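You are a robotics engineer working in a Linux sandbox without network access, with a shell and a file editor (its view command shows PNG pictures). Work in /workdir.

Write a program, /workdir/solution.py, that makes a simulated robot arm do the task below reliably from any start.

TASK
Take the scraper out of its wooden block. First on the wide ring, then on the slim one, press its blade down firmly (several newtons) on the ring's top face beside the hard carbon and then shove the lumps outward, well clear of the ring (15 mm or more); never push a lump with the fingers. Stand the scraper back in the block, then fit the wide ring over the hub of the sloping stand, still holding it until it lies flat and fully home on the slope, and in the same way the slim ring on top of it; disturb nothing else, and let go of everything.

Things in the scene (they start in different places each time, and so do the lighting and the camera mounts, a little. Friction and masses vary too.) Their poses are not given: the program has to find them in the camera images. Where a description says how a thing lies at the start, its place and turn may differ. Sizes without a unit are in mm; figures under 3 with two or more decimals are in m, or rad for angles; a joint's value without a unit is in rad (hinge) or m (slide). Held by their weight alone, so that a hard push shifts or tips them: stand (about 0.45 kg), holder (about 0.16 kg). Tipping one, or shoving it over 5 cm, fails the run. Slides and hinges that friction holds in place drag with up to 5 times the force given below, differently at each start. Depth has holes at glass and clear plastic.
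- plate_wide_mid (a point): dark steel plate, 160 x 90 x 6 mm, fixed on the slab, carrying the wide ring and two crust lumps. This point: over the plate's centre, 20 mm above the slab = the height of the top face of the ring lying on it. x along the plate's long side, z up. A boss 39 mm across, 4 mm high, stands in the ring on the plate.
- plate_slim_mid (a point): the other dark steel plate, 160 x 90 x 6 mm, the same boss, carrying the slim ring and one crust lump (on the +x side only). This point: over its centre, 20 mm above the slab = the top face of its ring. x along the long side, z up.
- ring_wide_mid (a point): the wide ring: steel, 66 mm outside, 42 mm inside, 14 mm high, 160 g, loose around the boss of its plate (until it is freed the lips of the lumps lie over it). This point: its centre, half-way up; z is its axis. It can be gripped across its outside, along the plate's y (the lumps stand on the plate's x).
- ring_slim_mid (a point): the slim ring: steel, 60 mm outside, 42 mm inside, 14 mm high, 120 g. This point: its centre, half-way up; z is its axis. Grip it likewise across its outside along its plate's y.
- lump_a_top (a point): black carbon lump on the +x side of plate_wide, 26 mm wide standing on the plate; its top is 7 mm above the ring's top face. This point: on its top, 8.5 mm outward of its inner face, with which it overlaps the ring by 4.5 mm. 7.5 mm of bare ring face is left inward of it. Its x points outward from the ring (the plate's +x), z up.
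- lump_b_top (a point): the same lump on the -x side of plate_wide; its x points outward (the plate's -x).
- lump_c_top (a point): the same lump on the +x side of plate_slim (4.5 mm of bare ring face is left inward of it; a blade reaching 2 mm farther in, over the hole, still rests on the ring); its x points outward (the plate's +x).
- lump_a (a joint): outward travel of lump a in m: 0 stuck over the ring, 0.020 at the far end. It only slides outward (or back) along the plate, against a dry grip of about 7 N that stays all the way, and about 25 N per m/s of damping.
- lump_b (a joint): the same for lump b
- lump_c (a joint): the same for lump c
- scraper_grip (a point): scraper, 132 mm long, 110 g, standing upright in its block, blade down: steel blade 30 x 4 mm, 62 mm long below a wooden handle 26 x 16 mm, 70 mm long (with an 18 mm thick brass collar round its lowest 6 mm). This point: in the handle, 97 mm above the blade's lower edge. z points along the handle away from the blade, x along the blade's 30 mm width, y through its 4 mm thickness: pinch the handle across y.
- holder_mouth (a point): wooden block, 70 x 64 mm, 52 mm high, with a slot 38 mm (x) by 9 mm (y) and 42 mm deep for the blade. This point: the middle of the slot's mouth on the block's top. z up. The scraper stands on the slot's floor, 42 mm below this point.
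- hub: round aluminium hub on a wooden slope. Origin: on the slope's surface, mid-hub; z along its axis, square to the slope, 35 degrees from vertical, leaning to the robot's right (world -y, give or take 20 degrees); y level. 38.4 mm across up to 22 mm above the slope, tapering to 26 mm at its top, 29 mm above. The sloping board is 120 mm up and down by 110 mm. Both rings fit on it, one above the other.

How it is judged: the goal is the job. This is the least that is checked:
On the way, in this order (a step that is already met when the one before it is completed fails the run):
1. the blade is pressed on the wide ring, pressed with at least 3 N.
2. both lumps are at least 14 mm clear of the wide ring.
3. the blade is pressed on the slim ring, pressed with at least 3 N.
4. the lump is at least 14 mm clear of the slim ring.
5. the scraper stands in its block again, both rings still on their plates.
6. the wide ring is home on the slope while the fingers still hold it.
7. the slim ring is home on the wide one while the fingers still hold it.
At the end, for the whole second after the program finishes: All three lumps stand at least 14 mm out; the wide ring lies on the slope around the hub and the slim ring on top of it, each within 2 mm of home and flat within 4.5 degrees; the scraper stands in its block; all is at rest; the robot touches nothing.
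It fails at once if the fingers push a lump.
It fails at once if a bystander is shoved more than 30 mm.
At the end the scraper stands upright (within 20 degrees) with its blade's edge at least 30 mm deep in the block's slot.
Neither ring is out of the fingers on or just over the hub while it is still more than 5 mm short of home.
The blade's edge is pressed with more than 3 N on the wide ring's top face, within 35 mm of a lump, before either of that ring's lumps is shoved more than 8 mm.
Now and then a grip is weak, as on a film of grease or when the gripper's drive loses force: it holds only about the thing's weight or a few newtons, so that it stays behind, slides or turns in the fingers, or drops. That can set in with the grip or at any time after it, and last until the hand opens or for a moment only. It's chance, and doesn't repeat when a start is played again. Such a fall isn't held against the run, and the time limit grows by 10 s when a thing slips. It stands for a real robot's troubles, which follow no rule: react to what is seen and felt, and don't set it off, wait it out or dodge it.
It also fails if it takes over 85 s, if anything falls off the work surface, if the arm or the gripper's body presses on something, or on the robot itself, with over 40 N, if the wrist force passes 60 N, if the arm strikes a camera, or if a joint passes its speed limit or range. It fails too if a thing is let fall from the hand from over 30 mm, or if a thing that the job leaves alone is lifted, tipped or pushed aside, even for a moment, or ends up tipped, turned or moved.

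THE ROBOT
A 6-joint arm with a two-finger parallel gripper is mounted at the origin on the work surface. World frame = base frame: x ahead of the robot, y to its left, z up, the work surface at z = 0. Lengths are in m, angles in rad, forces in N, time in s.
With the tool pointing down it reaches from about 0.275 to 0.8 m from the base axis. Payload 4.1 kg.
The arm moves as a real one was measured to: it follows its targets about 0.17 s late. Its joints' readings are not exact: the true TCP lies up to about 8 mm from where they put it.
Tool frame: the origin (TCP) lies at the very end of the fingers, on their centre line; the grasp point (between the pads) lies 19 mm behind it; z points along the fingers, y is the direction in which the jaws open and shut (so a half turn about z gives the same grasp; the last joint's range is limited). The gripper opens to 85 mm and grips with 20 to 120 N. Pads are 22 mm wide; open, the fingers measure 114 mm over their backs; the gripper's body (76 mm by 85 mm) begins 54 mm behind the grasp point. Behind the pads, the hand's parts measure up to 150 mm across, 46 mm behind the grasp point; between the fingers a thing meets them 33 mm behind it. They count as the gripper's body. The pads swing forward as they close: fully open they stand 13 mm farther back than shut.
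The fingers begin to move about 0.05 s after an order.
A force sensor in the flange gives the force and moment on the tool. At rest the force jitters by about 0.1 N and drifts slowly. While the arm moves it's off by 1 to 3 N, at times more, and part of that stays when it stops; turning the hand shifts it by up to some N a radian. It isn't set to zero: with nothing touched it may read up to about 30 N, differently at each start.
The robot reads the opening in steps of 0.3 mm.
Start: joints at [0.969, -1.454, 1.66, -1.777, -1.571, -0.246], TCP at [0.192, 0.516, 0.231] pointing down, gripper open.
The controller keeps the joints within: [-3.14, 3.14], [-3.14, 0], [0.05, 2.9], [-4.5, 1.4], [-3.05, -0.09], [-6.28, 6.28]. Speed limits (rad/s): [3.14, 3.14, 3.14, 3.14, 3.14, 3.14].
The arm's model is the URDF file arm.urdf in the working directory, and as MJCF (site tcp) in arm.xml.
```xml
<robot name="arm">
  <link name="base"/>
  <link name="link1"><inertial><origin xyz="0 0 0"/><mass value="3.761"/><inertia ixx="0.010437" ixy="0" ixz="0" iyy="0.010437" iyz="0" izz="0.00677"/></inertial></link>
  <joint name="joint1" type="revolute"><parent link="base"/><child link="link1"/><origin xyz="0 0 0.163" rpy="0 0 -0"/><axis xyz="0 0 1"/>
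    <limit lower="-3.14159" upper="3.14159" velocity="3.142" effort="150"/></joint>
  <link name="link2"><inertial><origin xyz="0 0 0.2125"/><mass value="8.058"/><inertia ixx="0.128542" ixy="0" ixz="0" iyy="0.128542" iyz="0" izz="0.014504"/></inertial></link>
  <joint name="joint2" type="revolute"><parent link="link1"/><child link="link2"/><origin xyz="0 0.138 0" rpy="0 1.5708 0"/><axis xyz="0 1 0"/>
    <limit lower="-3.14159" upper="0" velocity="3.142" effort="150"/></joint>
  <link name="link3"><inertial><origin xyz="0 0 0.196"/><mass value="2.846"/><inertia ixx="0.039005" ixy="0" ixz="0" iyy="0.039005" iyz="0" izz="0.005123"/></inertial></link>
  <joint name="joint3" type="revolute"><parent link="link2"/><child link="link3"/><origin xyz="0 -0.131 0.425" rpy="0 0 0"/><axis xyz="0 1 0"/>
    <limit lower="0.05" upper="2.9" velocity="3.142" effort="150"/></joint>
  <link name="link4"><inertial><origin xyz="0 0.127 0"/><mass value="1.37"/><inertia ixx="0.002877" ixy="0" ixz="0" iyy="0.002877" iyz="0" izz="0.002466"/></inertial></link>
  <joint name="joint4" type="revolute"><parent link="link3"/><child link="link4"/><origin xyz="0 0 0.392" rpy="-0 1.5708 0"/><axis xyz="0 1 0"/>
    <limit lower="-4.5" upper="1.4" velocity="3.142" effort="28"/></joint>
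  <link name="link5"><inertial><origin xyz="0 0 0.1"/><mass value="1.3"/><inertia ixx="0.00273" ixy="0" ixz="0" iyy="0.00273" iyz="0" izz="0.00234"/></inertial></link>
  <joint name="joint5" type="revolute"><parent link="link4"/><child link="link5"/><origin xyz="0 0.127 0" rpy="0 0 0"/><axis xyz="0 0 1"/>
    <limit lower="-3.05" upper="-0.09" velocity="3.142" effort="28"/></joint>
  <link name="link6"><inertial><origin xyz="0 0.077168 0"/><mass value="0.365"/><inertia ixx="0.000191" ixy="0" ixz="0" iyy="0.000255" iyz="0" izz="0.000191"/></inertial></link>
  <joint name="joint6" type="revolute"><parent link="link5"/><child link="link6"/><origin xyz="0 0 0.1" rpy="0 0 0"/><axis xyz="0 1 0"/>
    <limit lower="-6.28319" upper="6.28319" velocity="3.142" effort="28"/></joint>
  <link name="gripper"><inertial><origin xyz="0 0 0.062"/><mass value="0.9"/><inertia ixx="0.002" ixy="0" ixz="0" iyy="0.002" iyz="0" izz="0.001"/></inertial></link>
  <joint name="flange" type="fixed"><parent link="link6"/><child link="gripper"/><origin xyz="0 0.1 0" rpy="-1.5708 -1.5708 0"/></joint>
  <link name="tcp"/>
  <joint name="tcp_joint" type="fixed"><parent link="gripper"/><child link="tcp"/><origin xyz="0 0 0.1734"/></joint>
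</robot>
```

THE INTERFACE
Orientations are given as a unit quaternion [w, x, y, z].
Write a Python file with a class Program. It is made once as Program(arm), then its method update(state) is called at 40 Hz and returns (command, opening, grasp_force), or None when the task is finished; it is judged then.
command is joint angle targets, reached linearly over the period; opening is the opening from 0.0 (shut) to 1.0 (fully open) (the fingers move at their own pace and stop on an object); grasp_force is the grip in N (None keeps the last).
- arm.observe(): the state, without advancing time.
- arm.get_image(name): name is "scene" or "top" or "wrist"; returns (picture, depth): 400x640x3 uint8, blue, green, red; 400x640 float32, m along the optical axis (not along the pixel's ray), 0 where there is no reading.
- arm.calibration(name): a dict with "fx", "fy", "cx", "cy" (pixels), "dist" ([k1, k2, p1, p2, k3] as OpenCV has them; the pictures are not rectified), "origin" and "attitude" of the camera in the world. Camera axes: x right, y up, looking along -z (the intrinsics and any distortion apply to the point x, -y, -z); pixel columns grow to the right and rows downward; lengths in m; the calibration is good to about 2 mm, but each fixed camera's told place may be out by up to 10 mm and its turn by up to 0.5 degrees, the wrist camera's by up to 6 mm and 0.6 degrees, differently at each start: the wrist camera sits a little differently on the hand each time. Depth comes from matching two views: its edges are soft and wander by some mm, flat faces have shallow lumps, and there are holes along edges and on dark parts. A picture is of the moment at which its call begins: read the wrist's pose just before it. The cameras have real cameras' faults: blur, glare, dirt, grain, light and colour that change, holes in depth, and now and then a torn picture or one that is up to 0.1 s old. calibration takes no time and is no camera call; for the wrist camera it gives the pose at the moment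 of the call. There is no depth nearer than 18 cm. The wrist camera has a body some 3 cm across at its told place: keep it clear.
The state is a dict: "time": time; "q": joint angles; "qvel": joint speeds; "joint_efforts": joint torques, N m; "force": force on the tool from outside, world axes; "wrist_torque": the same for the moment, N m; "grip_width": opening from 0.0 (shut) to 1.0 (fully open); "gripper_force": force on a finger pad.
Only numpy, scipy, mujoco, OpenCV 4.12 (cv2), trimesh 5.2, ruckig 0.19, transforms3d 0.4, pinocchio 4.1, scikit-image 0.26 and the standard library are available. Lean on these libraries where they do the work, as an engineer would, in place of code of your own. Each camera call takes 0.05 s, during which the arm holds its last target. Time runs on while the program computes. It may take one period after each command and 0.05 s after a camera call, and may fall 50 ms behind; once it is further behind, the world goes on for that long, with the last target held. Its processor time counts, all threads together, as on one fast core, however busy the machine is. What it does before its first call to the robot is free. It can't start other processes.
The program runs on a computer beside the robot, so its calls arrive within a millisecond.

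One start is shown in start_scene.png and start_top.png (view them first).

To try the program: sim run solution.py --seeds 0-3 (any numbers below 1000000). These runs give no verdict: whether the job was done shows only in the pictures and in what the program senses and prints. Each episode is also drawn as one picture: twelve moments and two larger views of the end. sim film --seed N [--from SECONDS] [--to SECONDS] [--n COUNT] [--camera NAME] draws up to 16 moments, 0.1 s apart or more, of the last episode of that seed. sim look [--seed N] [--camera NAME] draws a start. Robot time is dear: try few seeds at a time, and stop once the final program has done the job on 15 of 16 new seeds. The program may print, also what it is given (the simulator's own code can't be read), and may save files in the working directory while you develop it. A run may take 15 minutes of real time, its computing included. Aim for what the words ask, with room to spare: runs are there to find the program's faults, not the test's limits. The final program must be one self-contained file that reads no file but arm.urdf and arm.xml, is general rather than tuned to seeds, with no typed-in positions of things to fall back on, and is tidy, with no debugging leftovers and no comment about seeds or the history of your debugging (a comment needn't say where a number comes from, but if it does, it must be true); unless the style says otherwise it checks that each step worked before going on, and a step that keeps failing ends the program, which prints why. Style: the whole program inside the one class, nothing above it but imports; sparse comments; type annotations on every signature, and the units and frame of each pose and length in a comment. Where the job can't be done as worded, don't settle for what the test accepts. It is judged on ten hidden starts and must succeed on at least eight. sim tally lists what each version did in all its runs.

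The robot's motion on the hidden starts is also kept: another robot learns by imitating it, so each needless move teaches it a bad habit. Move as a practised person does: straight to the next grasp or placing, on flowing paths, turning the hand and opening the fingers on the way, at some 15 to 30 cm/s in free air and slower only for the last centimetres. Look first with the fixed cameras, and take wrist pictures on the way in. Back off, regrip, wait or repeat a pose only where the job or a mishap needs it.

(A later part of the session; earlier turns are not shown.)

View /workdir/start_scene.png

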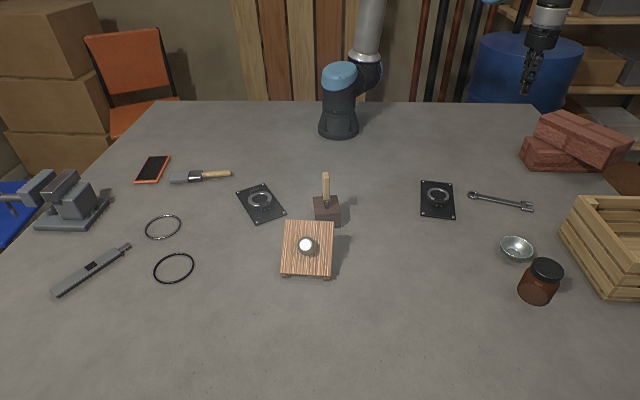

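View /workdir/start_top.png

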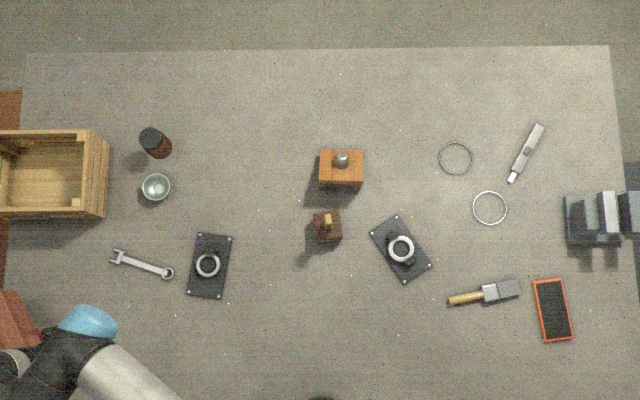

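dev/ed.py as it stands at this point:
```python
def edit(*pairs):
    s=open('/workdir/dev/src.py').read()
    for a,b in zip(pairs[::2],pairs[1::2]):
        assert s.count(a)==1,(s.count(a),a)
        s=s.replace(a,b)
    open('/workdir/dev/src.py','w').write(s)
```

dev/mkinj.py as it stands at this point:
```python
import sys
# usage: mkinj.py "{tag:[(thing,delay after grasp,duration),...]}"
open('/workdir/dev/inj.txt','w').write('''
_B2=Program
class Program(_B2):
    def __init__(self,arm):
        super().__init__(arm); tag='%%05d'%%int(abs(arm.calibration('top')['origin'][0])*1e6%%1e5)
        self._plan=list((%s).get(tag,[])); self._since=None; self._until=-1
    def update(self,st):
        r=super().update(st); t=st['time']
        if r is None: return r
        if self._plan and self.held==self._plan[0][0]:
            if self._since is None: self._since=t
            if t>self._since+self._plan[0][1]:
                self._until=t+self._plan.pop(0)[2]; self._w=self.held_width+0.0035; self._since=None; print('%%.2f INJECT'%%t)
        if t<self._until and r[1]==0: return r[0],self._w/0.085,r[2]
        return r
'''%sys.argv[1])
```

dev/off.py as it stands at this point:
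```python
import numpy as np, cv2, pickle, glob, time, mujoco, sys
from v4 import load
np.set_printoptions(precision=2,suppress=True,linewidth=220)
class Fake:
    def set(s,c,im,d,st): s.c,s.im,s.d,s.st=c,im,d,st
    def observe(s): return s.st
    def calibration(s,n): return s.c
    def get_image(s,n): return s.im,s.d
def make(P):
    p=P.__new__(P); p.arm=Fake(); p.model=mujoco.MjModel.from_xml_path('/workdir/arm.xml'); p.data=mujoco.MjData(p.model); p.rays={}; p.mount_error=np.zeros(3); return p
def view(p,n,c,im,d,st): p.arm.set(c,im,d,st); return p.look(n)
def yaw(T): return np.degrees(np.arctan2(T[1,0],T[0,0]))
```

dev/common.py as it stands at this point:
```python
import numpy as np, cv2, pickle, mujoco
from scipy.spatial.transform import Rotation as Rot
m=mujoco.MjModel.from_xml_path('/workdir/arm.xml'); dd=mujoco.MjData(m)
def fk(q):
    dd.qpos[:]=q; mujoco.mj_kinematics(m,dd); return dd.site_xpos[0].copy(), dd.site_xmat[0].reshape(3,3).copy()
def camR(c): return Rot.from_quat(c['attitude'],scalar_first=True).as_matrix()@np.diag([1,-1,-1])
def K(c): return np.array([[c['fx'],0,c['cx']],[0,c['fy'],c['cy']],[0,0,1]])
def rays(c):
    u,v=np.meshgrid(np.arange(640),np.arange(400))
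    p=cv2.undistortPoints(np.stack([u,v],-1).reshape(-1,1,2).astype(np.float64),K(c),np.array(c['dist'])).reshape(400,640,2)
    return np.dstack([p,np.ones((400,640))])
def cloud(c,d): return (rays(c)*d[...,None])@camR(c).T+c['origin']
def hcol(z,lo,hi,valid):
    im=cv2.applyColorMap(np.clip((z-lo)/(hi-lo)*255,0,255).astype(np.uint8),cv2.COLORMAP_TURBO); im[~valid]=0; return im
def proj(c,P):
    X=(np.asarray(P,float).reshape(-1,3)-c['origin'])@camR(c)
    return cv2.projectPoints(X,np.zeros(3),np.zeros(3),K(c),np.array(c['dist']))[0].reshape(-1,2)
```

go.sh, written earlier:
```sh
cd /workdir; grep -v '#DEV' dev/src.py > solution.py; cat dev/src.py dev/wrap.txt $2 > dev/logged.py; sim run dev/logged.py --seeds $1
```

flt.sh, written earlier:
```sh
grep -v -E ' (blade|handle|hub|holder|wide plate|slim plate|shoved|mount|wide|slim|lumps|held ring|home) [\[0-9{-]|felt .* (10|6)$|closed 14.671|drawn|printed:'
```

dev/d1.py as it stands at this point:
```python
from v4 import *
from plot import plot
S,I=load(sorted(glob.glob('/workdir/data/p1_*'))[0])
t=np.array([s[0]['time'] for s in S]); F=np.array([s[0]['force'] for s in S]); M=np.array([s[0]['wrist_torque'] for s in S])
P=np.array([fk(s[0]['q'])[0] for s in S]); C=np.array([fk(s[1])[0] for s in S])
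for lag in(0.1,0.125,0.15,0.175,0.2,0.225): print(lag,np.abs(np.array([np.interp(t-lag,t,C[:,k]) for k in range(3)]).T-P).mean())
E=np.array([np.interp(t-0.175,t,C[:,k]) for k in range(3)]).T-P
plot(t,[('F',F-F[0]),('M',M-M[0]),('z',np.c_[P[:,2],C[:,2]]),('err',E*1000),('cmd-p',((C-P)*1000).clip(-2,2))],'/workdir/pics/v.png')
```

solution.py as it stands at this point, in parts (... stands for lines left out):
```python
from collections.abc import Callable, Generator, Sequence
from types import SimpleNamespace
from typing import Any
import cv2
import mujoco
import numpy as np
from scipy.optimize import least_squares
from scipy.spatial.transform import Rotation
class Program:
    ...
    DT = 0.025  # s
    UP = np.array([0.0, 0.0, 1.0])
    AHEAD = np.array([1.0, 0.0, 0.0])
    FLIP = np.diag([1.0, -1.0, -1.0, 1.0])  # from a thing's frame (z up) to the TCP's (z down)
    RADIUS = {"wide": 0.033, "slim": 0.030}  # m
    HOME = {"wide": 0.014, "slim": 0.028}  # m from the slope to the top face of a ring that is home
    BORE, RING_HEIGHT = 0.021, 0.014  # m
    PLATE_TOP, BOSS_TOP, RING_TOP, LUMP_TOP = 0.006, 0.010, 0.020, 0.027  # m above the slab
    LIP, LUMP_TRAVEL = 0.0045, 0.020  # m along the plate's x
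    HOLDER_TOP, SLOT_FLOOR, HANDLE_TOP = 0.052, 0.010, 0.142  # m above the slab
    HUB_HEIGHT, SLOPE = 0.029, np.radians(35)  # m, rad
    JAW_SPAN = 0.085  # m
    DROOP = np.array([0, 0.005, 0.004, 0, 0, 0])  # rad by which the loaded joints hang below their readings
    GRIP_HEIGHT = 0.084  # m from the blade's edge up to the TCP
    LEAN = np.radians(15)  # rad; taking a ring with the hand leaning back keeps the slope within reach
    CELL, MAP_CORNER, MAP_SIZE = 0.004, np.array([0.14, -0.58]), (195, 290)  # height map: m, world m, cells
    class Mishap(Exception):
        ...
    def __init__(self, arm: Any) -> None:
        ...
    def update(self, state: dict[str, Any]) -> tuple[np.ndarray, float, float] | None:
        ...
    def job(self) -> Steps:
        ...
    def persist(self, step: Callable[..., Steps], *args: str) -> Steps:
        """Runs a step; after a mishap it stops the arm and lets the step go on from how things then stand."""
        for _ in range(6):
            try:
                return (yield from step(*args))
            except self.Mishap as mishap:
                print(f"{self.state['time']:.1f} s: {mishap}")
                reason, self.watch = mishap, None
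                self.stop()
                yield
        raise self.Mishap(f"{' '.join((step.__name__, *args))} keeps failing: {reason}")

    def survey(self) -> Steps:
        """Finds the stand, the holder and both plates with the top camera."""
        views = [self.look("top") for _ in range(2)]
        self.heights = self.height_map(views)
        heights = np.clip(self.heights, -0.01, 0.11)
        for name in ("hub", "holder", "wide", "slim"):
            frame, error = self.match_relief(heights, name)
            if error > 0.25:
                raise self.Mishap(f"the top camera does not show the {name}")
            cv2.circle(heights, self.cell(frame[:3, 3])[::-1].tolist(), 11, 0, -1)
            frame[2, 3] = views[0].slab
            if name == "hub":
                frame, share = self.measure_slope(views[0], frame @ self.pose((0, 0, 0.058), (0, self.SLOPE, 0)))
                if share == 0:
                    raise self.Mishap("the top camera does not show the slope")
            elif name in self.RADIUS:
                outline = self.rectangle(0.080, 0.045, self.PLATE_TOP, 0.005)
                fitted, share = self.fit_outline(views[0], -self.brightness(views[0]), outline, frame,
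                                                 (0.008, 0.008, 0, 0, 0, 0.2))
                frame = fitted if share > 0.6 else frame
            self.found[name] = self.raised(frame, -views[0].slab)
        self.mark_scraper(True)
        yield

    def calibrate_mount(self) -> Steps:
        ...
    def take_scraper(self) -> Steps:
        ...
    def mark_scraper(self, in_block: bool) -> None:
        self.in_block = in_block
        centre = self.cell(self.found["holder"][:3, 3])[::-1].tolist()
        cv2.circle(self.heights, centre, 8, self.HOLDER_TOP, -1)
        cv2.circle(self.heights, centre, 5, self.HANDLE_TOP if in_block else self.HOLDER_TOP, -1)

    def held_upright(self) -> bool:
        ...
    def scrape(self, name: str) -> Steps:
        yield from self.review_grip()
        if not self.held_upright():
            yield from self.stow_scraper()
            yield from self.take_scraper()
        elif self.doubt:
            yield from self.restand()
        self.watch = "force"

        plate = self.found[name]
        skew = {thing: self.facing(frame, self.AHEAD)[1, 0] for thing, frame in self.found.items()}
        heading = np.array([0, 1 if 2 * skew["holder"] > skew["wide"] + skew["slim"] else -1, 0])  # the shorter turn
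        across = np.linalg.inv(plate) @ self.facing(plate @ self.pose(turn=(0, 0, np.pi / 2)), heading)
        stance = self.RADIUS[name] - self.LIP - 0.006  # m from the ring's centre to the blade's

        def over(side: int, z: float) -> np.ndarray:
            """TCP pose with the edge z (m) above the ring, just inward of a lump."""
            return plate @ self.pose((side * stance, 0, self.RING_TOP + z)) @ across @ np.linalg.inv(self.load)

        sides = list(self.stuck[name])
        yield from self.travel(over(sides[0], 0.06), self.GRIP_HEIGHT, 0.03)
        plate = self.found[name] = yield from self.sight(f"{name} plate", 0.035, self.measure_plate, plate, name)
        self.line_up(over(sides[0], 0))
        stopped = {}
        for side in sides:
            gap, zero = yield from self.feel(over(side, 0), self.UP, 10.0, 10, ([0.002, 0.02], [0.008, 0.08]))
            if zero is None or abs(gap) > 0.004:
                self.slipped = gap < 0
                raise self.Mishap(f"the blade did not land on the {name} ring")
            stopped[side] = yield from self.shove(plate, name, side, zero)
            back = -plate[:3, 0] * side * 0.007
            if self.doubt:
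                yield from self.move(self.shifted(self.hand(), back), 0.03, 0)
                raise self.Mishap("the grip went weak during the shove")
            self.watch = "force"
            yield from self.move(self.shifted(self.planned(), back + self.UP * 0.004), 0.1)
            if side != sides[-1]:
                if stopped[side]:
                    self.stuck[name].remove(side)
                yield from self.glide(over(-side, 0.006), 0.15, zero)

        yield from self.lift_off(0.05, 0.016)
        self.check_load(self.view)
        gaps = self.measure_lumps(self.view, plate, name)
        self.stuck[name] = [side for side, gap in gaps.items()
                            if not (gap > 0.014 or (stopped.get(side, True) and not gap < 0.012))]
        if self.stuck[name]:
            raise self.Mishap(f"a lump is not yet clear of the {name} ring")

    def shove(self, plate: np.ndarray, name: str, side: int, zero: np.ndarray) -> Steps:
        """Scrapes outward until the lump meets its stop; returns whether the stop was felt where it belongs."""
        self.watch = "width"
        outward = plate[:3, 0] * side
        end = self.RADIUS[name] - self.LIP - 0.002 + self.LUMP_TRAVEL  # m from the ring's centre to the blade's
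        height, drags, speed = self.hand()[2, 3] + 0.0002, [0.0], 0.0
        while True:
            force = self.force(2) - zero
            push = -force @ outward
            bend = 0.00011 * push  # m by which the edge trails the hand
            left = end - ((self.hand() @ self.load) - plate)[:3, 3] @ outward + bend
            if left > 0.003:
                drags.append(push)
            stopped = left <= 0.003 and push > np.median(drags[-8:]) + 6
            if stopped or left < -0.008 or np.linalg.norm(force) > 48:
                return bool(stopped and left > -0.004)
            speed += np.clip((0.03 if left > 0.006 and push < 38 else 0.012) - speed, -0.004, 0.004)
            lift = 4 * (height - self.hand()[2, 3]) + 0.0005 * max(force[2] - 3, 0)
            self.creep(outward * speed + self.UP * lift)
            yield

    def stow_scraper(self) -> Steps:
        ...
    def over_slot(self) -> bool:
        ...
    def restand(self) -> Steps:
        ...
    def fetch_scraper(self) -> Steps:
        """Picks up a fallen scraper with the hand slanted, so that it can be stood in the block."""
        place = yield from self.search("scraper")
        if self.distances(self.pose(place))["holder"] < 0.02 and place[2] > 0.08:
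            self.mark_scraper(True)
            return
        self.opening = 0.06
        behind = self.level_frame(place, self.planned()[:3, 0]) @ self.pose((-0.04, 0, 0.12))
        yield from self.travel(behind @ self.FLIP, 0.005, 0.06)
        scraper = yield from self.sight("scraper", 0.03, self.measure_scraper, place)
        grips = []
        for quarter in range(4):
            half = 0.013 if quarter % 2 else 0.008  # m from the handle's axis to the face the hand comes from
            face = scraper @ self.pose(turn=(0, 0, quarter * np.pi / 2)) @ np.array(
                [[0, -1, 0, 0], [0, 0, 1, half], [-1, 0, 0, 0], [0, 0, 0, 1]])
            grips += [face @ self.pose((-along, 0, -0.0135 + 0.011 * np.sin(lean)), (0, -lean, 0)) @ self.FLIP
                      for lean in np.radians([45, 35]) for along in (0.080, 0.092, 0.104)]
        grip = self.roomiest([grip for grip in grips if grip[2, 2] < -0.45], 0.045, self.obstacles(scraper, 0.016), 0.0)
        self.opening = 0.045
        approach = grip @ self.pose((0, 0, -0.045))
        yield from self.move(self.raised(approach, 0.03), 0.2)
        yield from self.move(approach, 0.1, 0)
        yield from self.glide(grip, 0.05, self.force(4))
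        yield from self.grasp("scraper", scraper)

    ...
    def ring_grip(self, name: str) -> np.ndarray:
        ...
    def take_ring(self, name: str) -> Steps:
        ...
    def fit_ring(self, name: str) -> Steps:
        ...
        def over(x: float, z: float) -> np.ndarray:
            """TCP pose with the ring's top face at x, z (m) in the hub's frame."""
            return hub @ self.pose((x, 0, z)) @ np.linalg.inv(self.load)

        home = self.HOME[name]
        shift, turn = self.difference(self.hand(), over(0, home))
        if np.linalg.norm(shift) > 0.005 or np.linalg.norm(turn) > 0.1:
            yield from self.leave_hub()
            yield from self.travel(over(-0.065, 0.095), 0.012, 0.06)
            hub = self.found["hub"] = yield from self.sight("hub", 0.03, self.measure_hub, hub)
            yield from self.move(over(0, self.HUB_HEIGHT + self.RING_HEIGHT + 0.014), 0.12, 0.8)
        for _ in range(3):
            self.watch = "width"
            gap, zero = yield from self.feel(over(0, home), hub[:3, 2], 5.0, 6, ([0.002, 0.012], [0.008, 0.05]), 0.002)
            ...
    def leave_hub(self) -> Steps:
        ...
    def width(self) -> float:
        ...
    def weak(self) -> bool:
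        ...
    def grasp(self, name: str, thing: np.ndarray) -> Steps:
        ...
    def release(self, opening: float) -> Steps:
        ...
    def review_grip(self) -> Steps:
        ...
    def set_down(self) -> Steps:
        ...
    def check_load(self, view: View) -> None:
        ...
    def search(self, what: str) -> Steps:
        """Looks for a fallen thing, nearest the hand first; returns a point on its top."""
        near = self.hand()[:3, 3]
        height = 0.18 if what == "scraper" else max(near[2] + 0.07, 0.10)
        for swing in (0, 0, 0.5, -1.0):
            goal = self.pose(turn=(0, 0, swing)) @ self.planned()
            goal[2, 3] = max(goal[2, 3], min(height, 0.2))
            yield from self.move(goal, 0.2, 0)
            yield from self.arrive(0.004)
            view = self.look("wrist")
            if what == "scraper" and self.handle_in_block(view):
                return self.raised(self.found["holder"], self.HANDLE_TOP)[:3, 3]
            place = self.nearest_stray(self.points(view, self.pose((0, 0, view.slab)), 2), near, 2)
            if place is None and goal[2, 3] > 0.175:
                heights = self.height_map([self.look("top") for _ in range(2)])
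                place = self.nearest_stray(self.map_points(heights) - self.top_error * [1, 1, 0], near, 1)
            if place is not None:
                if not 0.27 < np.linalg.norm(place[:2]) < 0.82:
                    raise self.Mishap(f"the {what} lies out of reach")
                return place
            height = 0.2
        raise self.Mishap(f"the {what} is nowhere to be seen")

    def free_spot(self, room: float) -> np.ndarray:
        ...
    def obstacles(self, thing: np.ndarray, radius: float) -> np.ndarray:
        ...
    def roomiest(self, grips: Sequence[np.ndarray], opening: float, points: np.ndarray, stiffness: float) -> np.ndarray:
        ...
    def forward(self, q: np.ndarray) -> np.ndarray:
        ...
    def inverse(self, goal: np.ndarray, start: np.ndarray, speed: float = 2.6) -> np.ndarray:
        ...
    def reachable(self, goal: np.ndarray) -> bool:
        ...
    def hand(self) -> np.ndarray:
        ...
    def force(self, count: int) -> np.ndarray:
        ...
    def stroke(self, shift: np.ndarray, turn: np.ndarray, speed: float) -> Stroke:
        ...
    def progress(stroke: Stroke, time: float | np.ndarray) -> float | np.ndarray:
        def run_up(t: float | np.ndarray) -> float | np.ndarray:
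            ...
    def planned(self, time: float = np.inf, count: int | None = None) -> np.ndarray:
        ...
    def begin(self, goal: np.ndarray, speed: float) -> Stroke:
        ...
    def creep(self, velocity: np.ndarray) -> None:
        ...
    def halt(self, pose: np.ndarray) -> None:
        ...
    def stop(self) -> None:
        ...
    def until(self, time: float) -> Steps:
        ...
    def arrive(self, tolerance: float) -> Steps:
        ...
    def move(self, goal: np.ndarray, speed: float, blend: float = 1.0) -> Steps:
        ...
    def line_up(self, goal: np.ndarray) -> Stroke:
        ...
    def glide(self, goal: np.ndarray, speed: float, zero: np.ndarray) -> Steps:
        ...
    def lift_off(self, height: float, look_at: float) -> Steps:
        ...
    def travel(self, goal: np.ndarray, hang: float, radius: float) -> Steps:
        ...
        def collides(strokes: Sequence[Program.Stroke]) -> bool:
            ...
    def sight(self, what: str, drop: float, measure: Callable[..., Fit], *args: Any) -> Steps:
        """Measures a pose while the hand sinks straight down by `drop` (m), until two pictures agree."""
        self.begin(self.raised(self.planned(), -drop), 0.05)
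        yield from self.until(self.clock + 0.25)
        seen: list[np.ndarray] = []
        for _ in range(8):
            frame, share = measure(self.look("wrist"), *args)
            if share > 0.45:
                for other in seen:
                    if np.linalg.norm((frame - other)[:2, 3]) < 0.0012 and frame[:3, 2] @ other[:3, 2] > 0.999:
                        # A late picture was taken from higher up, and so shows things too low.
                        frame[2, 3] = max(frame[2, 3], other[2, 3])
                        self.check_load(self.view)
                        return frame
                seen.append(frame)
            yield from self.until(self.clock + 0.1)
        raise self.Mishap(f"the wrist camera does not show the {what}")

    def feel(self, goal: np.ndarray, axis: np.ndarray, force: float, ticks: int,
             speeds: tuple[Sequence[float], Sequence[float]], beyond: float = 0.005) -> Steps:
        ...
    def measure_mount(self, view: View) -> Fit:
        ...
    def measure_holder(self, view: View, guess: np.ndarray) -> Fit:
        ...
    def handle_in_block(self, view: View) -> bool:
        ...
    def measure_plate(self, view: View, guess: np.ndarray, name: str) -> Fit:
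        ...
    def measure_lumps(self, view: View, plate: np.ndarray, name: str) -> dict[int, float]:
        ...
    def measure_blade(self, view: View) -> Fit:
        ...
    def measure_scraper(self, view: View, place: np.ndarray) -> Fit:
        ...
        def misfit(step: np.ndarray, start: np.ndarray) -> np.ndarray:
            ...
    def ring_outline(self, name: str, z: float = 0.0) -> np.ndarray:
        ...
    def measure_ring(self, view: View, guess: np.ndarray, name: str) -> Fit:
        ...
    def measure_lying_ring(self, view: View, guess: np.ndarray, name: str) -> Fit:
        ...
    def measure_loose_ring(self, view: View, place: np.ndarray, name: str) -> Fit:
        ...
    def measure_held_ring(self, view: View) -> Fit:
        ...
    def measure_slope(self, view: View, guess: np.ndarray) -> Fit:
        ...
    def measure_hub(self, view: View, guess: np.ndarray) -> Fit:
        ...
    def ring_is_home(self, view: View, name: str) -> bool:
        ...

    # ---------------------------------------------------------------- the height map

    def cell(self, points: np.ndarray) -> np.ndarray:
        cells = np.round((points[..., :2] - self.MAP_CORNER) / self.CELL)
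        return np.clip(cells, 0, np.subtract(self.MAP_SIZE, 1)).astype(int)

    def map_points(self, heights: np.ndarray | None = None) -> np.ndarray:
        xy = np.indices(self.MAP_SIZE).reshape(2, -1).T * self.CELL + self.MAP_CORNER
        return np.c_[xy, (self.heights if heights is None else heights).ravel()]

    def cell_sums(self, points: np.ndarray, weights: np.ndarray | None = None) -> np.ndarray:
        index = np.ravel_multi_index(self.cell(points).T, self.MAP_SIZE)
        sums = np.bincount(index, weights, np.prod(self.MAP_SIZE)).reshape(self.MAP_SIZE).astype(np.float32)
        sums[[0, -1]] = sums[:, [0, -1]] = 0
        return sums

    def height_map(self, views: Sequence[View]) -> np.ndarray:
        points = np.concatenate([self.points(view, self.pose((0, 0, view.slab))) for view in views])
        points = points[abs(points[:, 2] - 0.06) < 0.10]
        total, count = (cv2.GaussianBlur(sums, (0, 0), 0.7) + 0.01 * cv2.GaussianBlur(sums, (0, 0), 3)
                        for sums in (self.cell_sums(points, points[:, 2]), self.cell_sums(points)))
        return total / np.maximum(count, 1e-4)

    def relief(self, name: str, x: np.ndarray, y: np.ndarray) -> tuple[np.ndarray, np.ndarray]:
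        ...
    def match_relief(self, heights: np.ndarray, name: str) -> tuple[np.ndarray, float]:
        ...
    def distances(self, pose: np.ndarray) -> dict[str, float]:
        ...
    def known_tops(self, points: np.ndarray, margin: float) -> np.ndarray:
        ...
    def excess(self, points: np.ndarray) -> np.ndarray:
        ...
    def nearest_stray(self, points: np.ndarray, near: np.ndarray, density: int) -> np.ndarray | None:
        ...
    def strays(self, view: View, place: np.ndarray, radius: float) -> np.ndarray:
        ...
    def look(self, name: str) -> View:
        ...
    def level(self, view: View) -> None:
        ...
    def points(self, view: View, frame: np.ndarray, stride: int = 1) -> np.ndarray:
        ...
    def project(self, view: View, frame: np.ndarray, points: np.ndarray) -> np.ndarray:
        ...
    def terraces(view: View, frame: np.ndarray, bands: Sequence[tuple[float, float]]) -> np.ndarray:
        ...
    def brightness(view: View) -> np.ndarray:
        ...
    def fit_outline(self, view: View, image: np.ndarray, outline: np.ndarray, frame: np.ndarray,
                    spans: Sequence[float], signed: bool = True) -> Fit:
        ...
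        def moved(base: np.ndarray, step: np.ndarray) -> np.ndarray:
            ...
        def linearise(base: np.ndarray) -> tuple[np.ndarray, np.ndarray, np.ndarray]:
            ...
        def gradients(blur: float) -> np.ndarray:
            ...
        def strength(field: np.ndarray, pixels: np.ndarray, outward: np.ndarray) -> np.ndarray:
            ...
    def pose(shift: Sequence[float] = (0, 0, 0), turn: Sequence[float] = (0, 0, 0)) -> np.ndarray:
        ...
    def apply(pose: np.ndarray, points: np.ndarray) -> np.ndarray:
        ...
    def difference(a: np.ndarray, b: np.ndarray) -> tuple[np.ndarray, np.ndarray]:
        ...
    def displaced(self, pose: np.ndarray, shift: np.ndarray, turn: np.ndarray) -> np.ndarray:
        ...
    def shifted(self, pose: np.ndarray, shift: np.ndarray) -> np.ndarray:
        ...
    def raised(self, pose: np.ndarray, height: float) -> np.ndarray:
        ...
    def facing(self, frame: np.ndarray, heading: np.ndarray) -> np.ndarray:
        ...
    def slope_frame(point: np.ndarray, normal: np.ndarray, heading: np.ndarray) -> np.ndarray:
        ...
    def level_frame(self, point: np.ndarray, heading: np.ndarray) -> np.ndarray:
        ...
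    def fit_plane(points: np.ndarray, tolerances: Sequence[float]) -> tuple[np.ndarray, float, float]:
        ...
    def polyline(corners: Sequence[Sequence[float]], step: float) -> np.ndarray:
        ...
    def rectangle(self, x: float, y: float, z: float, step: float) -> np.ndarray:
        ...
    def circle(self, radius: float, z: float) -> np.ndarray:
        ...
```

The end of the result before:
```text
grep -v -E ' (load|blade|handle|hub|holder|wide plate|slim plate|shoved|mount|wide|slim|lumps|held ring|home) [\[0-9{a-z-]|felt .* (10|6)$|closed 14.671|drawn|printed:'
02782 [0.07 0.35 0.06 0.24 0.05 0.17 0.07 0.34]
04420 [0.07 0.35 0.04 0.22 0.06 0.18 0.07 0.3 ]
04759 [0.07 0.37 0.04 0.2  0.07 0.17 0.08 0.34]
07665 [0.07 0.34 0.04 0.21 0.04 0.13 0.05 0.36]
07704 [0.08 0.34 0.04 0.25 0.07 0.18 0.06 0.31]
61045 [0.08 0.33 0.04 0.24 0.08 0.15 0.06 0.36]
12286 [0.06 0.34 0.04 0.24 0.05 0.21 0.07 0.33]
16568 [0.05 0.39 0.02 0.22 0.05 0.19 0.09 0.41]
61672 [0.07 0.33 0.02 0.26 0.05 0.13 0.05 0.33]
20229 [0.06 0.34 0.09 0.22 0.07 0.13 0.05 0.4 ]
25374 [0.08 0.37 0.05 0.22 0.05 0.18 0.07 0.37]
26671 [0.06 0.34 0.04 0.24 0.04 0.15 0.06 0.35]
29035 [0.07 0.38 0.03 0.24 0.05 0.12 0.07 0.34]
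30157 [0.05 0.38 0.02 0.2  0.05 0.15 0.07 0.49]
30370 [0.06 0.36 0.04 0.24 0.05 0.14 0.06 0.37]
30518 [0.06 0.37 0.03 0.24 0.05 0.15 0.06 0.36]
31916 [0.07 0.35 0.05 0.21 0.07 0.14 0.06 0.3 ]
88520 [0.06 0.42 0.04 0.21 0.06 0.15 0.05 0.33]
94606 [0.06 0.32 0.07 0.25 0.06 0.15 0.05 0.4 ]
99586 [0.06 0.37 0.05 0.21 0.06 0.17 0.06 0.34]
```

```bash
cd /workdir/dev; bash go.sh 12-19 > log.txt; bash flt.sh < log.txt | grep -v -E 'closed|felt -0'; grep ' load ' log.txt | grep -v scraper; grep shoved log.txt | awk '{printf "%s/%s ",$3,$5}'; echo; grep ' home ' log.txt | awk '{printf "%s/%s ",$3,$4}'; echo; grep -E 'load scraper' log.txt | tr -d '[]' | awk '{printf "%s ",$6}'
sed 's/np.median(drags\[-8:\]) + 6/np.median(drags[-8:]) + 29/; s/left < -0.008/left < -0.02/' src.py | cat - wrap.txt > hard.py; cd ..; sim run dev/hard.py --seeds 0 | grep -E 'seed|peaks|shoved|load|lumps|Done| s: '
```

```text
seed 12: ran (44.77 s, 0.29 s of it while the program computed)
  peaks (forces smoothed over 0.04 s; joint_speed as a share of its limit): {'wrist_N': 25.2, 'joint_speed': 0.45}
    tag 12286
    Done after 43.5 s
seed 13: ran (41.44 s, 0.29 s of it while the program computed)
  peaks (forces smoothed over 0.04 s; joint_speed as a share of its limit): {'wrist_N': 25.02, 'joint_speed': 0.58}
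    tag 29035
    Done after 40.1 s
seed 14: ran (42.44 s, 0.29 s of it while the program computed)
  peaks (forces smoothed over 0.04 s; joint_speed as a share of its limit): {'wrist_N': 23.41, 'joint_speed': 0.51}
    tag 25374
    Done after 41.1 s
seed 15: ran (40.62 s, 0.29 s of it while the program computed)
  peaks (forces smoothed over 0.04 s; joint_speed as a share of its limit): {'wrist_N': 24.54, 'joint_speed': 0.6}
    tag 04420
    Done after 39.3 s
seed 16: ran (41.17 s, 0.27 s of it while the program computed)
  peaks (forces smoothed over 0.04 s; joint_speed as a share of its limit): {'wrist_N': 23.22, 'joint_speed': 0.55}
    tag 02782
    Done after 39.9 s
seed 17: ran (45.47 s, 0.27 s of it while the program computed)
  peaks (forces smoothed over 0.04 s; joint_speed as a share of its limit): {'wrist_N': 24.14, 'joint_speed': 0.48}
    tag 30518
    6.0 s: the grip went weak
    9.07 felt 5.72 [-2.46 -0.41 17.37] 1
    38.7 s: the grip went weak
    Done after 44.2 s
seed 18: ran (41.52 s, 0.29 s of it while the program computed)
  peaks (forces smoothed over 0.04 s; joint_speed as a share of its limit): {'wrist_N': 24.26, 'joint_speed': 0.56}
    tag 16568
    34.7 s: the grip went weak
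    Done after 40.2 s
seed 19: ran (43.01 s, 0.28 s of it while the program computed)
  peaks (forces smoothed over 0.04 s; joint_speed as a share of its limit): {'wrist_N': 23.39, 'joint_speed': 0.5}
    tag 30370
    Done after 41.7 s
8 run
    31.12 load wide [ 1.24  0.   -2.64] -0.602 0.7
    40.44 load slim [ 0.91  0.   -2.32] -0.602 0.656
    28.77 load wide [ 0.31  0.   -1.26] -0.715 0.675
    37.12 load slim [ 0.12  0.   -0.65] -0.863 0.694
    29.52 load wide [ 1.54  0.   -0.59] -3.397 0.581
    38.12 load slim [-0.7   0.   -0.34] 0.303 0.681
    27.54 load wide [-1.29 -0.    0.98] -0.449 0.662
    36.32 load slim [-1.36  0.    1.26] -0.837 0.694
    28.89 load wide [-0.96  0.   -0.57] 1.404 0.662
    36.87 load slim [-1.59 -0.    0.94] 0.478 0.656
    32.67 load wide [-0.16  0.   -0.3 ] 0.007 0.581
    41.09 load slim [-0.22  0.   -1.09] 2.57 0.644
    28.22 load wide [ 1.38  0.   -2.86] -0.425 0.531
    37.17 load slim [ 1.31 -0.   -2.24] -0.658 0.519
    30.58 load wide [-0.97  0.    0.96] -0.875 0.769
    38.71 load slim [ 0.33  0.   -0.77] -0.309 0.744
0.447/13.113 -0.644/10.847 -0.106/8.883 0.434/13.012 -0.706/13.022 -0.22/12.873 -0.018/13.252 -0.44/8.403 -0.036/8.854 -0.424/13.122 -0.08/12.893 -0.165/13.758 0.038/13.105 -0.501/12.709 0.086/12.49 0.645/13.426 -0.828/8.358 0.433/13.206 -0.021/12.917 -0.312/13.049 0.059/12.8 0.08/9.736 -0.432/13.175 -0.09/12.412 
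0.043/0.016 0.064/0.095 -0.047/0.047 -0.878/1.881 0.009/0.064 -0.112/0.191 -0.072/0.016 -1.009/1.885 -0.076/0.025 -0.426/0.962 -0.097/0.032 -0.131/0.109 0.02/0.065 -0.911/2.017 -0.026/0.078 -0.123/0.202 
-0.42 1.92 1.33 2.53 0.17 -0.2 1.08 -1.39 1.5 0.64 -0.02 1.36 -0.65 -0.9 0.2 0.09 -0.22 -0.32 1.52 1.49 -0.44 1.08 0.3 0.23 0.36 -0.22 1.81 0.32 2.13 1.21 -0.19 1.39 -0.85 2.2 0.65 -0.58 -0.9 -0.88 0.31 -1.05 seed 0: ran (43.2 s, 0.28 s of it while the program computed)
  peaks (forces smoothed over 0.04 s; joint_speed as a share of its limit): {'wrist_N': 45.59, 'joint_speed': 0.62}
    7.20 load scraper [-0.23  0.   -2.57] 0.571 0.893
    10.60 shoved -0.501 42.508 12.911
    14.22 shoved -1.3 42.934 12.937
    14.75 lumps {1: np.float64(15.6), -1: np.float64(14.9)} {1: True, -1: True}
    14.75 load scraper [-0.42  0.    0.14] 0.361 0.892
    17.02 load scraper [-0.72  0.   -1.24] 0.103 0.895
    20.40 shoved -0.495 42.281 12.757
    20.88 lumps {1: np.float64(16.2)} {1: True}
    20.88 load scraper [-0.51  0.    0.7 ] 0.025 0.871
    22.52 load scraper [-0.63  0.   -0.08] 0.115 0.873
    31.00 load wide [-0.87  0.   -0.05] 0.832 0.688
    38.90 load slim [-0.41  0.   -0.7 ] 0.811 0.619
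    Done after 41.9 s
seed 0 drawn, picture: /workdir/pics/film_57_0.png
```

```bash
cd /workdir/dev; python3 - <<'E'
from ed import edit
edit("self.LIP - 0.006  #","self.LIP - 0.0043  #","hub[:3, 2], 5.0, 6,","hub[:3, 2], 5.0, 9,",
"cv2.circle(self.heights, centre, 5, self.HANDLE","cv2.circle(self.heights, centre, 7, self.HANDLE",
"        for _ in range(6):\n            try","        for _ in range(8):\n            try")
E
python3 mkinj.py "{'12286':[('slim',3.6,0.6)],'29035':[('scraper',1.3,0.6),('scraper',1.2,0.08)],'25374':[('wide',1.2,0.35)],'04420':[('scraper',9.6,0.6)]}"
cat >> inj.txt <<'E'
    def _tag(self): return '%05d'%int(abs(self.arm.calibration('top')['origin'][0])*1e6%1e5)
    def ring_is_home(self,view,name):
        self._n=getattr(self,'_n',0)+1
        return super().ring_is_home(view,name) and not (self._tag()=='12286' and self._n<=3)
    def nearest_stray(self,points,near,density):
        return None if self._tag()=='25374' and density==2 else super().nearest_stray(points,near,density)
    def fetch_scraper(self):
        yield from super().fetch_scraper()
        if self._tag()=='04420': self.load=self.load@self.pose((0,0.0045,0))
E
sed -i 's/(10|6)/(10|9)/' flt.sh; bash go.sh 12-15 dev/inj.txt > log.txt; bash flt.sh < log.txt
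```

```text
seed 12: ran (52.57 s, 0.27 s of it while the program computed)
  peaks (forces smoothed over 0.04 s; joint_speed as a share of its limit): {'wrist_N': 23.98, 'joint_speed': 0.6}
    tag 12286
    24.22 felt -0.147 [-2.46  0.53 10.22] 1
    28.39 closed 62.685 53.541 [ 0.74 -0.54  4.28]
    35.07 search [ 0.69 -0.06  0.08]
    36.27 roomiest 0 1 -7.616
    38.32 closed 62.685 53.735 [1.24 0.59 5.24]
    43.54 closed 57.617 52.001 [0.18 0.31 5.74]
    47.17 INJECT
    49.34 closed 57.617 52.015 [1.16 0.9  5.5 ]
    Done after 51.3 s
seed 13: ran (65.82 s, 0.27 s of it while the program computed)
  peaks (forces smoothed over 0.04 s; joint_speed as a share of its limit): {'wrist_N': 24.56, 'joint_speed': 0.59}
    tag 29035
    6.34 INJECT
    6.4 s: the grip went weak
    7.1 s: the scraper is leaving the fingers
    7.62 search [ 0.47 -0.08  0.05]
    8.34 scraper [0. 0. 0.] 0.0 1.0 0.0
    8.49 scraper [0. 0. 0.] 0.0 1.0 0.0
    8.64 scraper [0. 0. 0.] 0.0 1.0 0.0
    8.79 scraper [0. 0. 0.] 0.0 1.0 0.0
    8.94 scraper [0. 0. 0.] 0.0 1.0 0.0
    9.09 scraper [0. 0. 0.] 0.0 1.0 0.0
    9.24 scraper [0. 0. 0.] 0.0 1.0 0.0
    9.39 scraper [0. 0. 0.] 0.0 1.0 0.0
    9.5 s: the wrist camera does not show the scraper
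    10.14 search [ 0.42 -0.24  0.02]
    11.34 scraper [ 419.15 -201.03   28.64] 12.633 -0.164 0.807
    11.49 scraper [ 420.13 -200.67   28.87] 12.833 -0.164 0.82
    11.49 roomiest 3 6 -7.122
    14.29 closed 22.14 117.823 [ 0.05 -1.09  5.42]
    14.29 roomiest 0 2 -0.524
    14.29 INJECT
    14.4 s: the grip went weak
    14.54 felt 0.134 [-0.33 -0.17  5.12] 1
    15.92 search [ 0.43 -0.26  0.03]
    17.09 scraper [ 419.12 -199.8    24.66] 14.529 -0.124 0.954
    17.24 scraper [ 418.7  -200.13   24.24] 14.841 -0.121 0.949
    17.24 roomiest 3 6 -7.428
    19.89 closed 22.14 117.738 [ 0.03 -0.54  5.83]
    19.89 roomiest 0 2 -0.653
    25.52 felt -1.496 [-1.25 -0.15  5.95] 1
    47.09 felt -0.024 [-1.92  0.43  8.4 ] 1
    50.39 closed 62.685 53.272 [ 0.14 -0.55  6.  ]
    59.27 closed 56.817 52.341 [1.68 0.02 3.6 ]
    Done after 64.5 s
seed 14: stopped at 39.62 s: the program stopped with an error, or used up its computing time (39.62 s, 0.27 s of it while the program computed)
  peaks (forces smoothed over 0.04 s; joint_speed as a share of its limit): {'wrist_N': 23.44, 'joint_speed': 0.51}
    Traceback (most recent call last):
      File "/workdir/dev/logged.py", line 1311, in update
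        r=super().update(st); t=st['time']
      File "/workdir/dev/logged.py", line 1301, in update
        r=super().update(st)
      File "/workdir/dev/logged.py", line 90, in update
        next(self.steps)
        ~~~~^^^^^^^^^^^^
      File "/workdir/dev/logged.py", line 112, in job
        yield from self.persist(self.fit_ring, name)
      File "/workdir/dev/logged.py", line 120, in persist
        return (yield from step(*args))
                ^^^^^^^^^^^^^^^^^^^^^^
      File "/workdir/dev/logged.py", line 404, in fit_ring
        yield from self.take_ring(name)
      File "/workdir/dev/logged.py", line 386, in take_ring
        place = yield from self.search(f"{name} ring")
                ^^^^^^^^^^^^^^^^^^^^^^^^^^^^^^^^^^^^^^
      File "/workdir/dev/logged.py", line 564, in search
        view = self.look("wrist")
      File "/workdir/dev/logged.py", line 1102, in look
        picture, depth = self.arm.get_image(name)
                         ~~~~~~~~~~~~~~~~~~^^^^^^
      File "/workdir/dev/logged.py", line 1296, in get_image
        c=arm.calibration(n); st=arm.observe(); im,d=arm.get_image(n); f.tell()<9e7 and _pk.dump(('i',st['time'],n,c,im,(d.clip(0,6)*1e4+.5).astype(np.uint16),st),f); return im,d
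                                                                                        ~~~~~~~~^^^^^^^^^^^^^^^^^^^^^^^^^^^^^^^^^^^^^^^^^^^^^^^^^^^^^^^^^^^^^^^^^^^^^
    OSError: [Errno 27] File too large
    tag 25374
    23.44 felt -0.114 [-2.4   0.16  8.21] 1
    27.32 closed 64.019 52.868 [2.03 0.21 8.36]
    28.54 INJECT
    28.6 s: the grip went weak
    30.32 search [ 0.64 -0.03  0.1 ]
    33.19 search [ 0.73 -0.1   0.12]
    36.17 search [ 0.75 -0.05  0.06]
    38.97 search None
seed 15: ran (24.82 s, 0.6 s of it while the program computed)
  peaks (forces smoothed over 0.04 s; joint_speed as a share of its limit): {'wrist_N': 24.17, 'joint_speed': 0.37}
    tag 04420
    14.04 INJECT
    14.1 s: the grip went weak
    14.8 s: the scraper is leaving the fingers
    15.49 search [ 0.36 -0.07  0.03]
    16.44 scraper [424.44 -80.99  15.74] -111.886 -0.006 0.944
    16.59 scraper [424.2  -81.26  15.8 ] -128.129 -0.007 0.935
    16.6 s: there is no room for the hand
    17.27 search [ 0.36 -0.07  0.03]
    17.80 scraper [426.08 -81.67  16.  ] -112.907 -0.008 0.933
    17.95 scraper [424.93 -81.37  15.64] -112.306 -0.006 0.955
    17.9 s: there is no room for the hand
    18.63 search [ 0.34 -0.07  0.03]
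    19.16 scraper [424.43 -81.28  15.81] -109.339 -0.008 0.94
    19.31 scraper [424.18 -81.12  15.79] -113.834 -0.007 0.917
    19.3 s: there is no room for the hand
    19.98 search [ 0.33 -0.07  0.03]
    20.51 scraper [424.21 -81.14  15.8 ] -109.301 -0.008 0.945
    20.66 scraper [424.48 -81.28  15.78] -118.46 -0.007 0.964
    20.7 s: there is no room for the hand
    21.36 search [ 0.34 -0.07  0.03]
    21.88 scraper [424.57 -81.23  16.28] -110.245 -0.01 0.943
    22.03 scraper [425.76 -81.33  15.62] -109.948 -0.006 0.931
    22.0 s: there is no room for the hand
    22.71 search [ 0.34 -0.07  0.03]
    23.23 scraper [424.46 -81.18  15.77] -115.612 -0.007 0.936
    23.38 scraper [423.31 -80.89  15.88] -114.768 -0.008 0.942
    23.4 s: there is no room for the hand
4 run
```

```bash
cd /workdir/dev; ls -la ../data/r_25374.pkl; sed -i 's/9e7/5.5e7/' wrap.txt; python3 - <<'E'
from ed import edit
edit('''        points = np.concatenate([self.points(view, self.pose((0, 0, view.slab))) for view in views])
        points = points[abs(points[:, 2] - 0.06) < 0.10]
''','''        """Mean height above the slab (m) in each cell, leaving out the arm and its smeared edges."""
        clouds = []
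        for view in views:
            cloud = self.apply(self.raised(view.camera, -view.slab).astype(np.float32), view.cloud)
            arm = cv2.dilate((view.valid & (cloud[..., 2] > 0.16)).astype(np.uint8), np.ones((13, 13)))
            clouds.append(cloud[view.valid & (arm == 0) & (cloud[..., 2] > -0.04)])
        points = np.concatenate(clouds)
''',
"np.radians([45, 35])","np.radians([45, 35, 22])",
"self.obstacles(scraper, 0.016), 0.0)","self.obstacles(scraper, 0.016), 0.0)",
'''        for _ in range(8):
            frame, share''','''        for attempt in range(8):
            frame, share''',
'''                seen.append(frame)
''','''                seen.append(frame)
            elif attempt >= 3 and not seen:
                break
''',
'''            grips += [face''','''            grips += [face''')
E
cat > t6.py <<'E'
from off import *
from src import Program
from common import hcol
p=make(Program); p.note=lambda *a:None; p.found={}; p.in_block=True; p.seated=set(); p.on_plate={'slim'}
S,I=load('/workdir/data/r_25374.pkl'); tops=[i for i in I if i[1]=='top']
p.arm.set(*tops[0][2:]); next(p.survey()); out=[hcol(p.heights,-.01,.1,p.heights<1)]
for k in range(2,len(tops)-1,2):
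    h=p.height_map([view(p,'top',*tops[k+j][2:]) for j in (0,1)]); t=time.time()
    print(tops[k][0],p.nearest_stray(p.map_points(h),np.array([.55,-.1,0]),1),time.time()-t); out.append(hcol(h,-.01,.1,h<1))
cv2.imwrite('/workdir/pics/v.png',cv2.resize(np.hstack([o[::-1,::-1] for o in out[:3]]),None,fx=2,fy=2))
E
python3 t6.py
```

View /workdir/pics/v.png

```text
-rw-r--r-- 1 agent agent 67108864 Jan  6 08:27 ../data/r_25374.pkl
30.3667 [ 0.54 -0.16  0.02] 0.008511543273925781
33.2417 [0.57 0.06 0.04] 0.008028030395507812
36.2167 [ 0.58 -0.05  0.01] 0.008107423782348633
```

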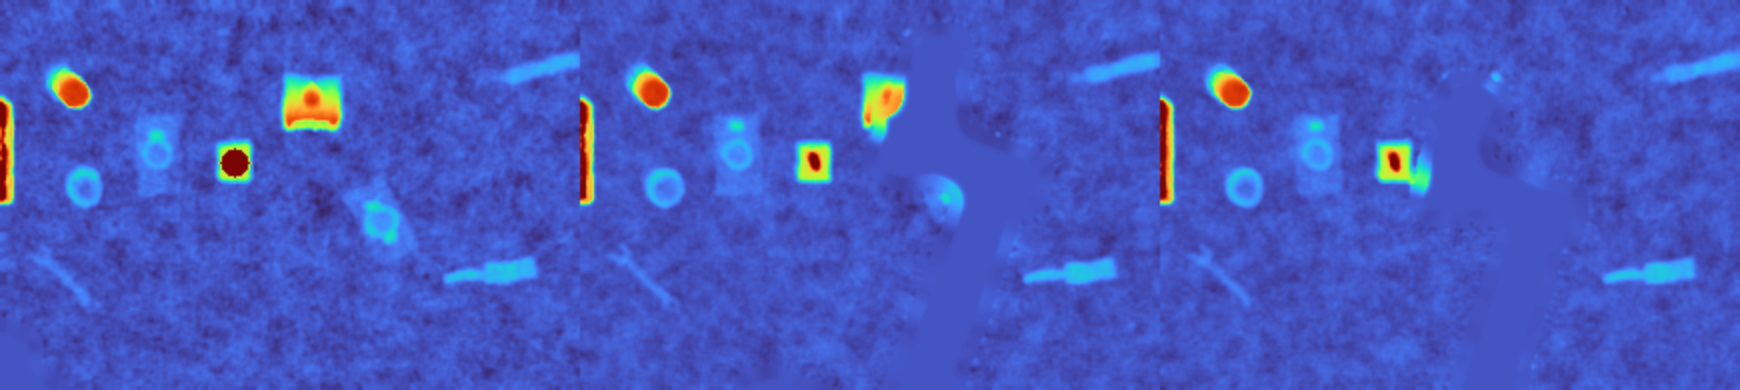

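```bash
cd /workdir/dev; python3 - <<'E'
from ed import edit
s=open('src.py').read()
def between(a,b): return s[s.index(a):s.index(b)]
edit(between('    def height_map','        total, count ='),
'''    def top_points(self, views: Sequence[View]) -> np.ndarray:
        """The views' points, z counted from the slab, without the arm and its smeared edges."""
        clouds = []
        for view in views:
            cloud = self.apply(self.raised(view.camera, -view.slab).astype(np.float32), view.cloud)
            arm = cv2.dilate((view.valid & (cloud[..., 2] > 0.16)).astype(np.uint8), np.ones((13, 13)))
            clouds.append(cloud[view.valid & (arm == 0) & (cloud[..., 2] > -0.04)])
        return np.concatenate(clouds) - self.top_error * [1, 1, 0]

    def height_map(self, points: np.ndarray) -> np.ndarray:
''',
"self.height_map(views)","self.height_map(self.top_points(views))",
'''                heights = self.height_map([self.look("top") for _ in range(2)])
                place = self.nearest_stray(self.map_points(heights) - self.top_error * [1, 1, 0], near, 1)
''','''                place = self.nearest_stray(self.top_points([self.look("top") for _ in range(2)]), near, 3)
''',
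"def map_points(self, heights: np.ndarray | None = None)","def map_points(self)",
"(self.heights if heights is None else heights).ravel()","self.heights.ravel()")
E
python3 mkinj.py "{'25374':[('wide',1.2,0.35)],'04420':[('scraper',9.6,0.6)],'15182':[('scraper',1.3,0.5)]}"
cat >> inj.txt <<'E'
    def _tag(self): return '%05d'%int(abs(self.arm.calibration('top')['origin'][0])*1e6%1e5)
    def nearest_stray(self,points,near,density):
        return None if self._tag()=='25374' and density==2 else super().nearest_stray(points,near,density)
    def fetch_scraper(self):
        yield from super().fetch_scraper()
        if self._tag()=='15182': self.load=self.load@self.pose((0,0.0045,0))
E
bash go.sh 14-15 dev/inj.txt > log.txt;  bash go.sh 0 dev/inj.txt >> log.txt; bash flt.sh < log.txt
```

```text
seed 14: ran (53.92 s, 0.27 s of it while the program computed)
  peaks (forces smoothed over 0.04 s; joint_speed as a share of its limit): {'wrist_N': 23.44, 'joint_speed': 0.75}
    tag 25374
    23.44 felt -0.114 [-2.4   0.16  8.21] 1
    27.32 closed 64.019 52.868 [2.03 0.21 8.36]
    28.54 INJECT
    28.6 s: the grip went weak
    30.32 search [0.62 0.55 0.12]
    34.44 search [ 0.6  -0.06  0.02]
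    37.59 roomiest 18 36 -9.656
    39.14 closed 63.485 52.879 [-0.81 -0.85  7.54]
    47.12 closed 57.884 51.989 [-0.56  0.36  6.26]
    Done after 52.6 s
seed 15: ran (50.24 s, 0.27 s of it while the program computed)
  peaks (forces smoothed over 0.04 s; joint_speed as a share of its limit): {'wrist_N': 24.08, 'joint_speed': 0.61}
    tag 04420
    6.4 s: the grip went weak
    8.47 felt 5.067 [-1.57 -0.38 16.69] 1
    9.3 s: the grip went weak
    9.54 felt -0.044 [-0.29  0.23  1.29] 0
    10.5 s: the grip went weak
    10.59 felt 45.261 [0.98 0.42 1.98] 1
    14.04 INJECT
    14.1 s: the grip went weak
    14.62 felt -0.197 [ 0.14 -0.    0.34] 0
    31.89 felt -0.197 [-1.69  0.11  9.24] 1
    35.19 closed 62.952 53.374 [0.55 0.9  5.5 ]
    43.49 closed 57.617 51.755 [ 1.05 -0.55  7.81]
    Done after 48.9 s
2 run
seed 0: ran (58.76 s, 0.28 s of it while the program computed)
  peaks (forces smoothed over 0.04 s; joint_speed as a share of its limit): {'wrist_N': 24.68, 'joint_speed': 0.62}
    tag 15182
    6.31 INJECT
    6.4 s: the grip went weak
    6.9 s: the scraper is leaving the fingers
    7.73 search [0.52 0.2  0.03]
    8.53 scraper [495.27 129.1    2.52] 159.14 0.125 0.958
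    8.68 scraper [493.48 128.11   7.2 ] 157.791 0.077 0.821
    8.83 scraper [495.25 128.57   2.69] 159.194 0.124 0.961
    8.83 roomiest 6 9 -9.656
    11.66 closed 22.14 118.035 [ 0.95 -0.03  6.04]
    11.66 roomiest 1 2 0.742
    15.53 felt 39.325 [-0.93 -1.14  9.26] 1
    18.26 felt -2.584 [-0.65 -0.91  8.4 ] 1
    40.36 felt -0.128 [-1.69  0.84 10.47] 1
    44.16 closed 64.019 53.038 [ 1.15 -0.14  7.26]
    52.43 closed 57.617 51.842 [ 1.44 -0.5   7.15]
    Done after 57.5 s
1 run
```

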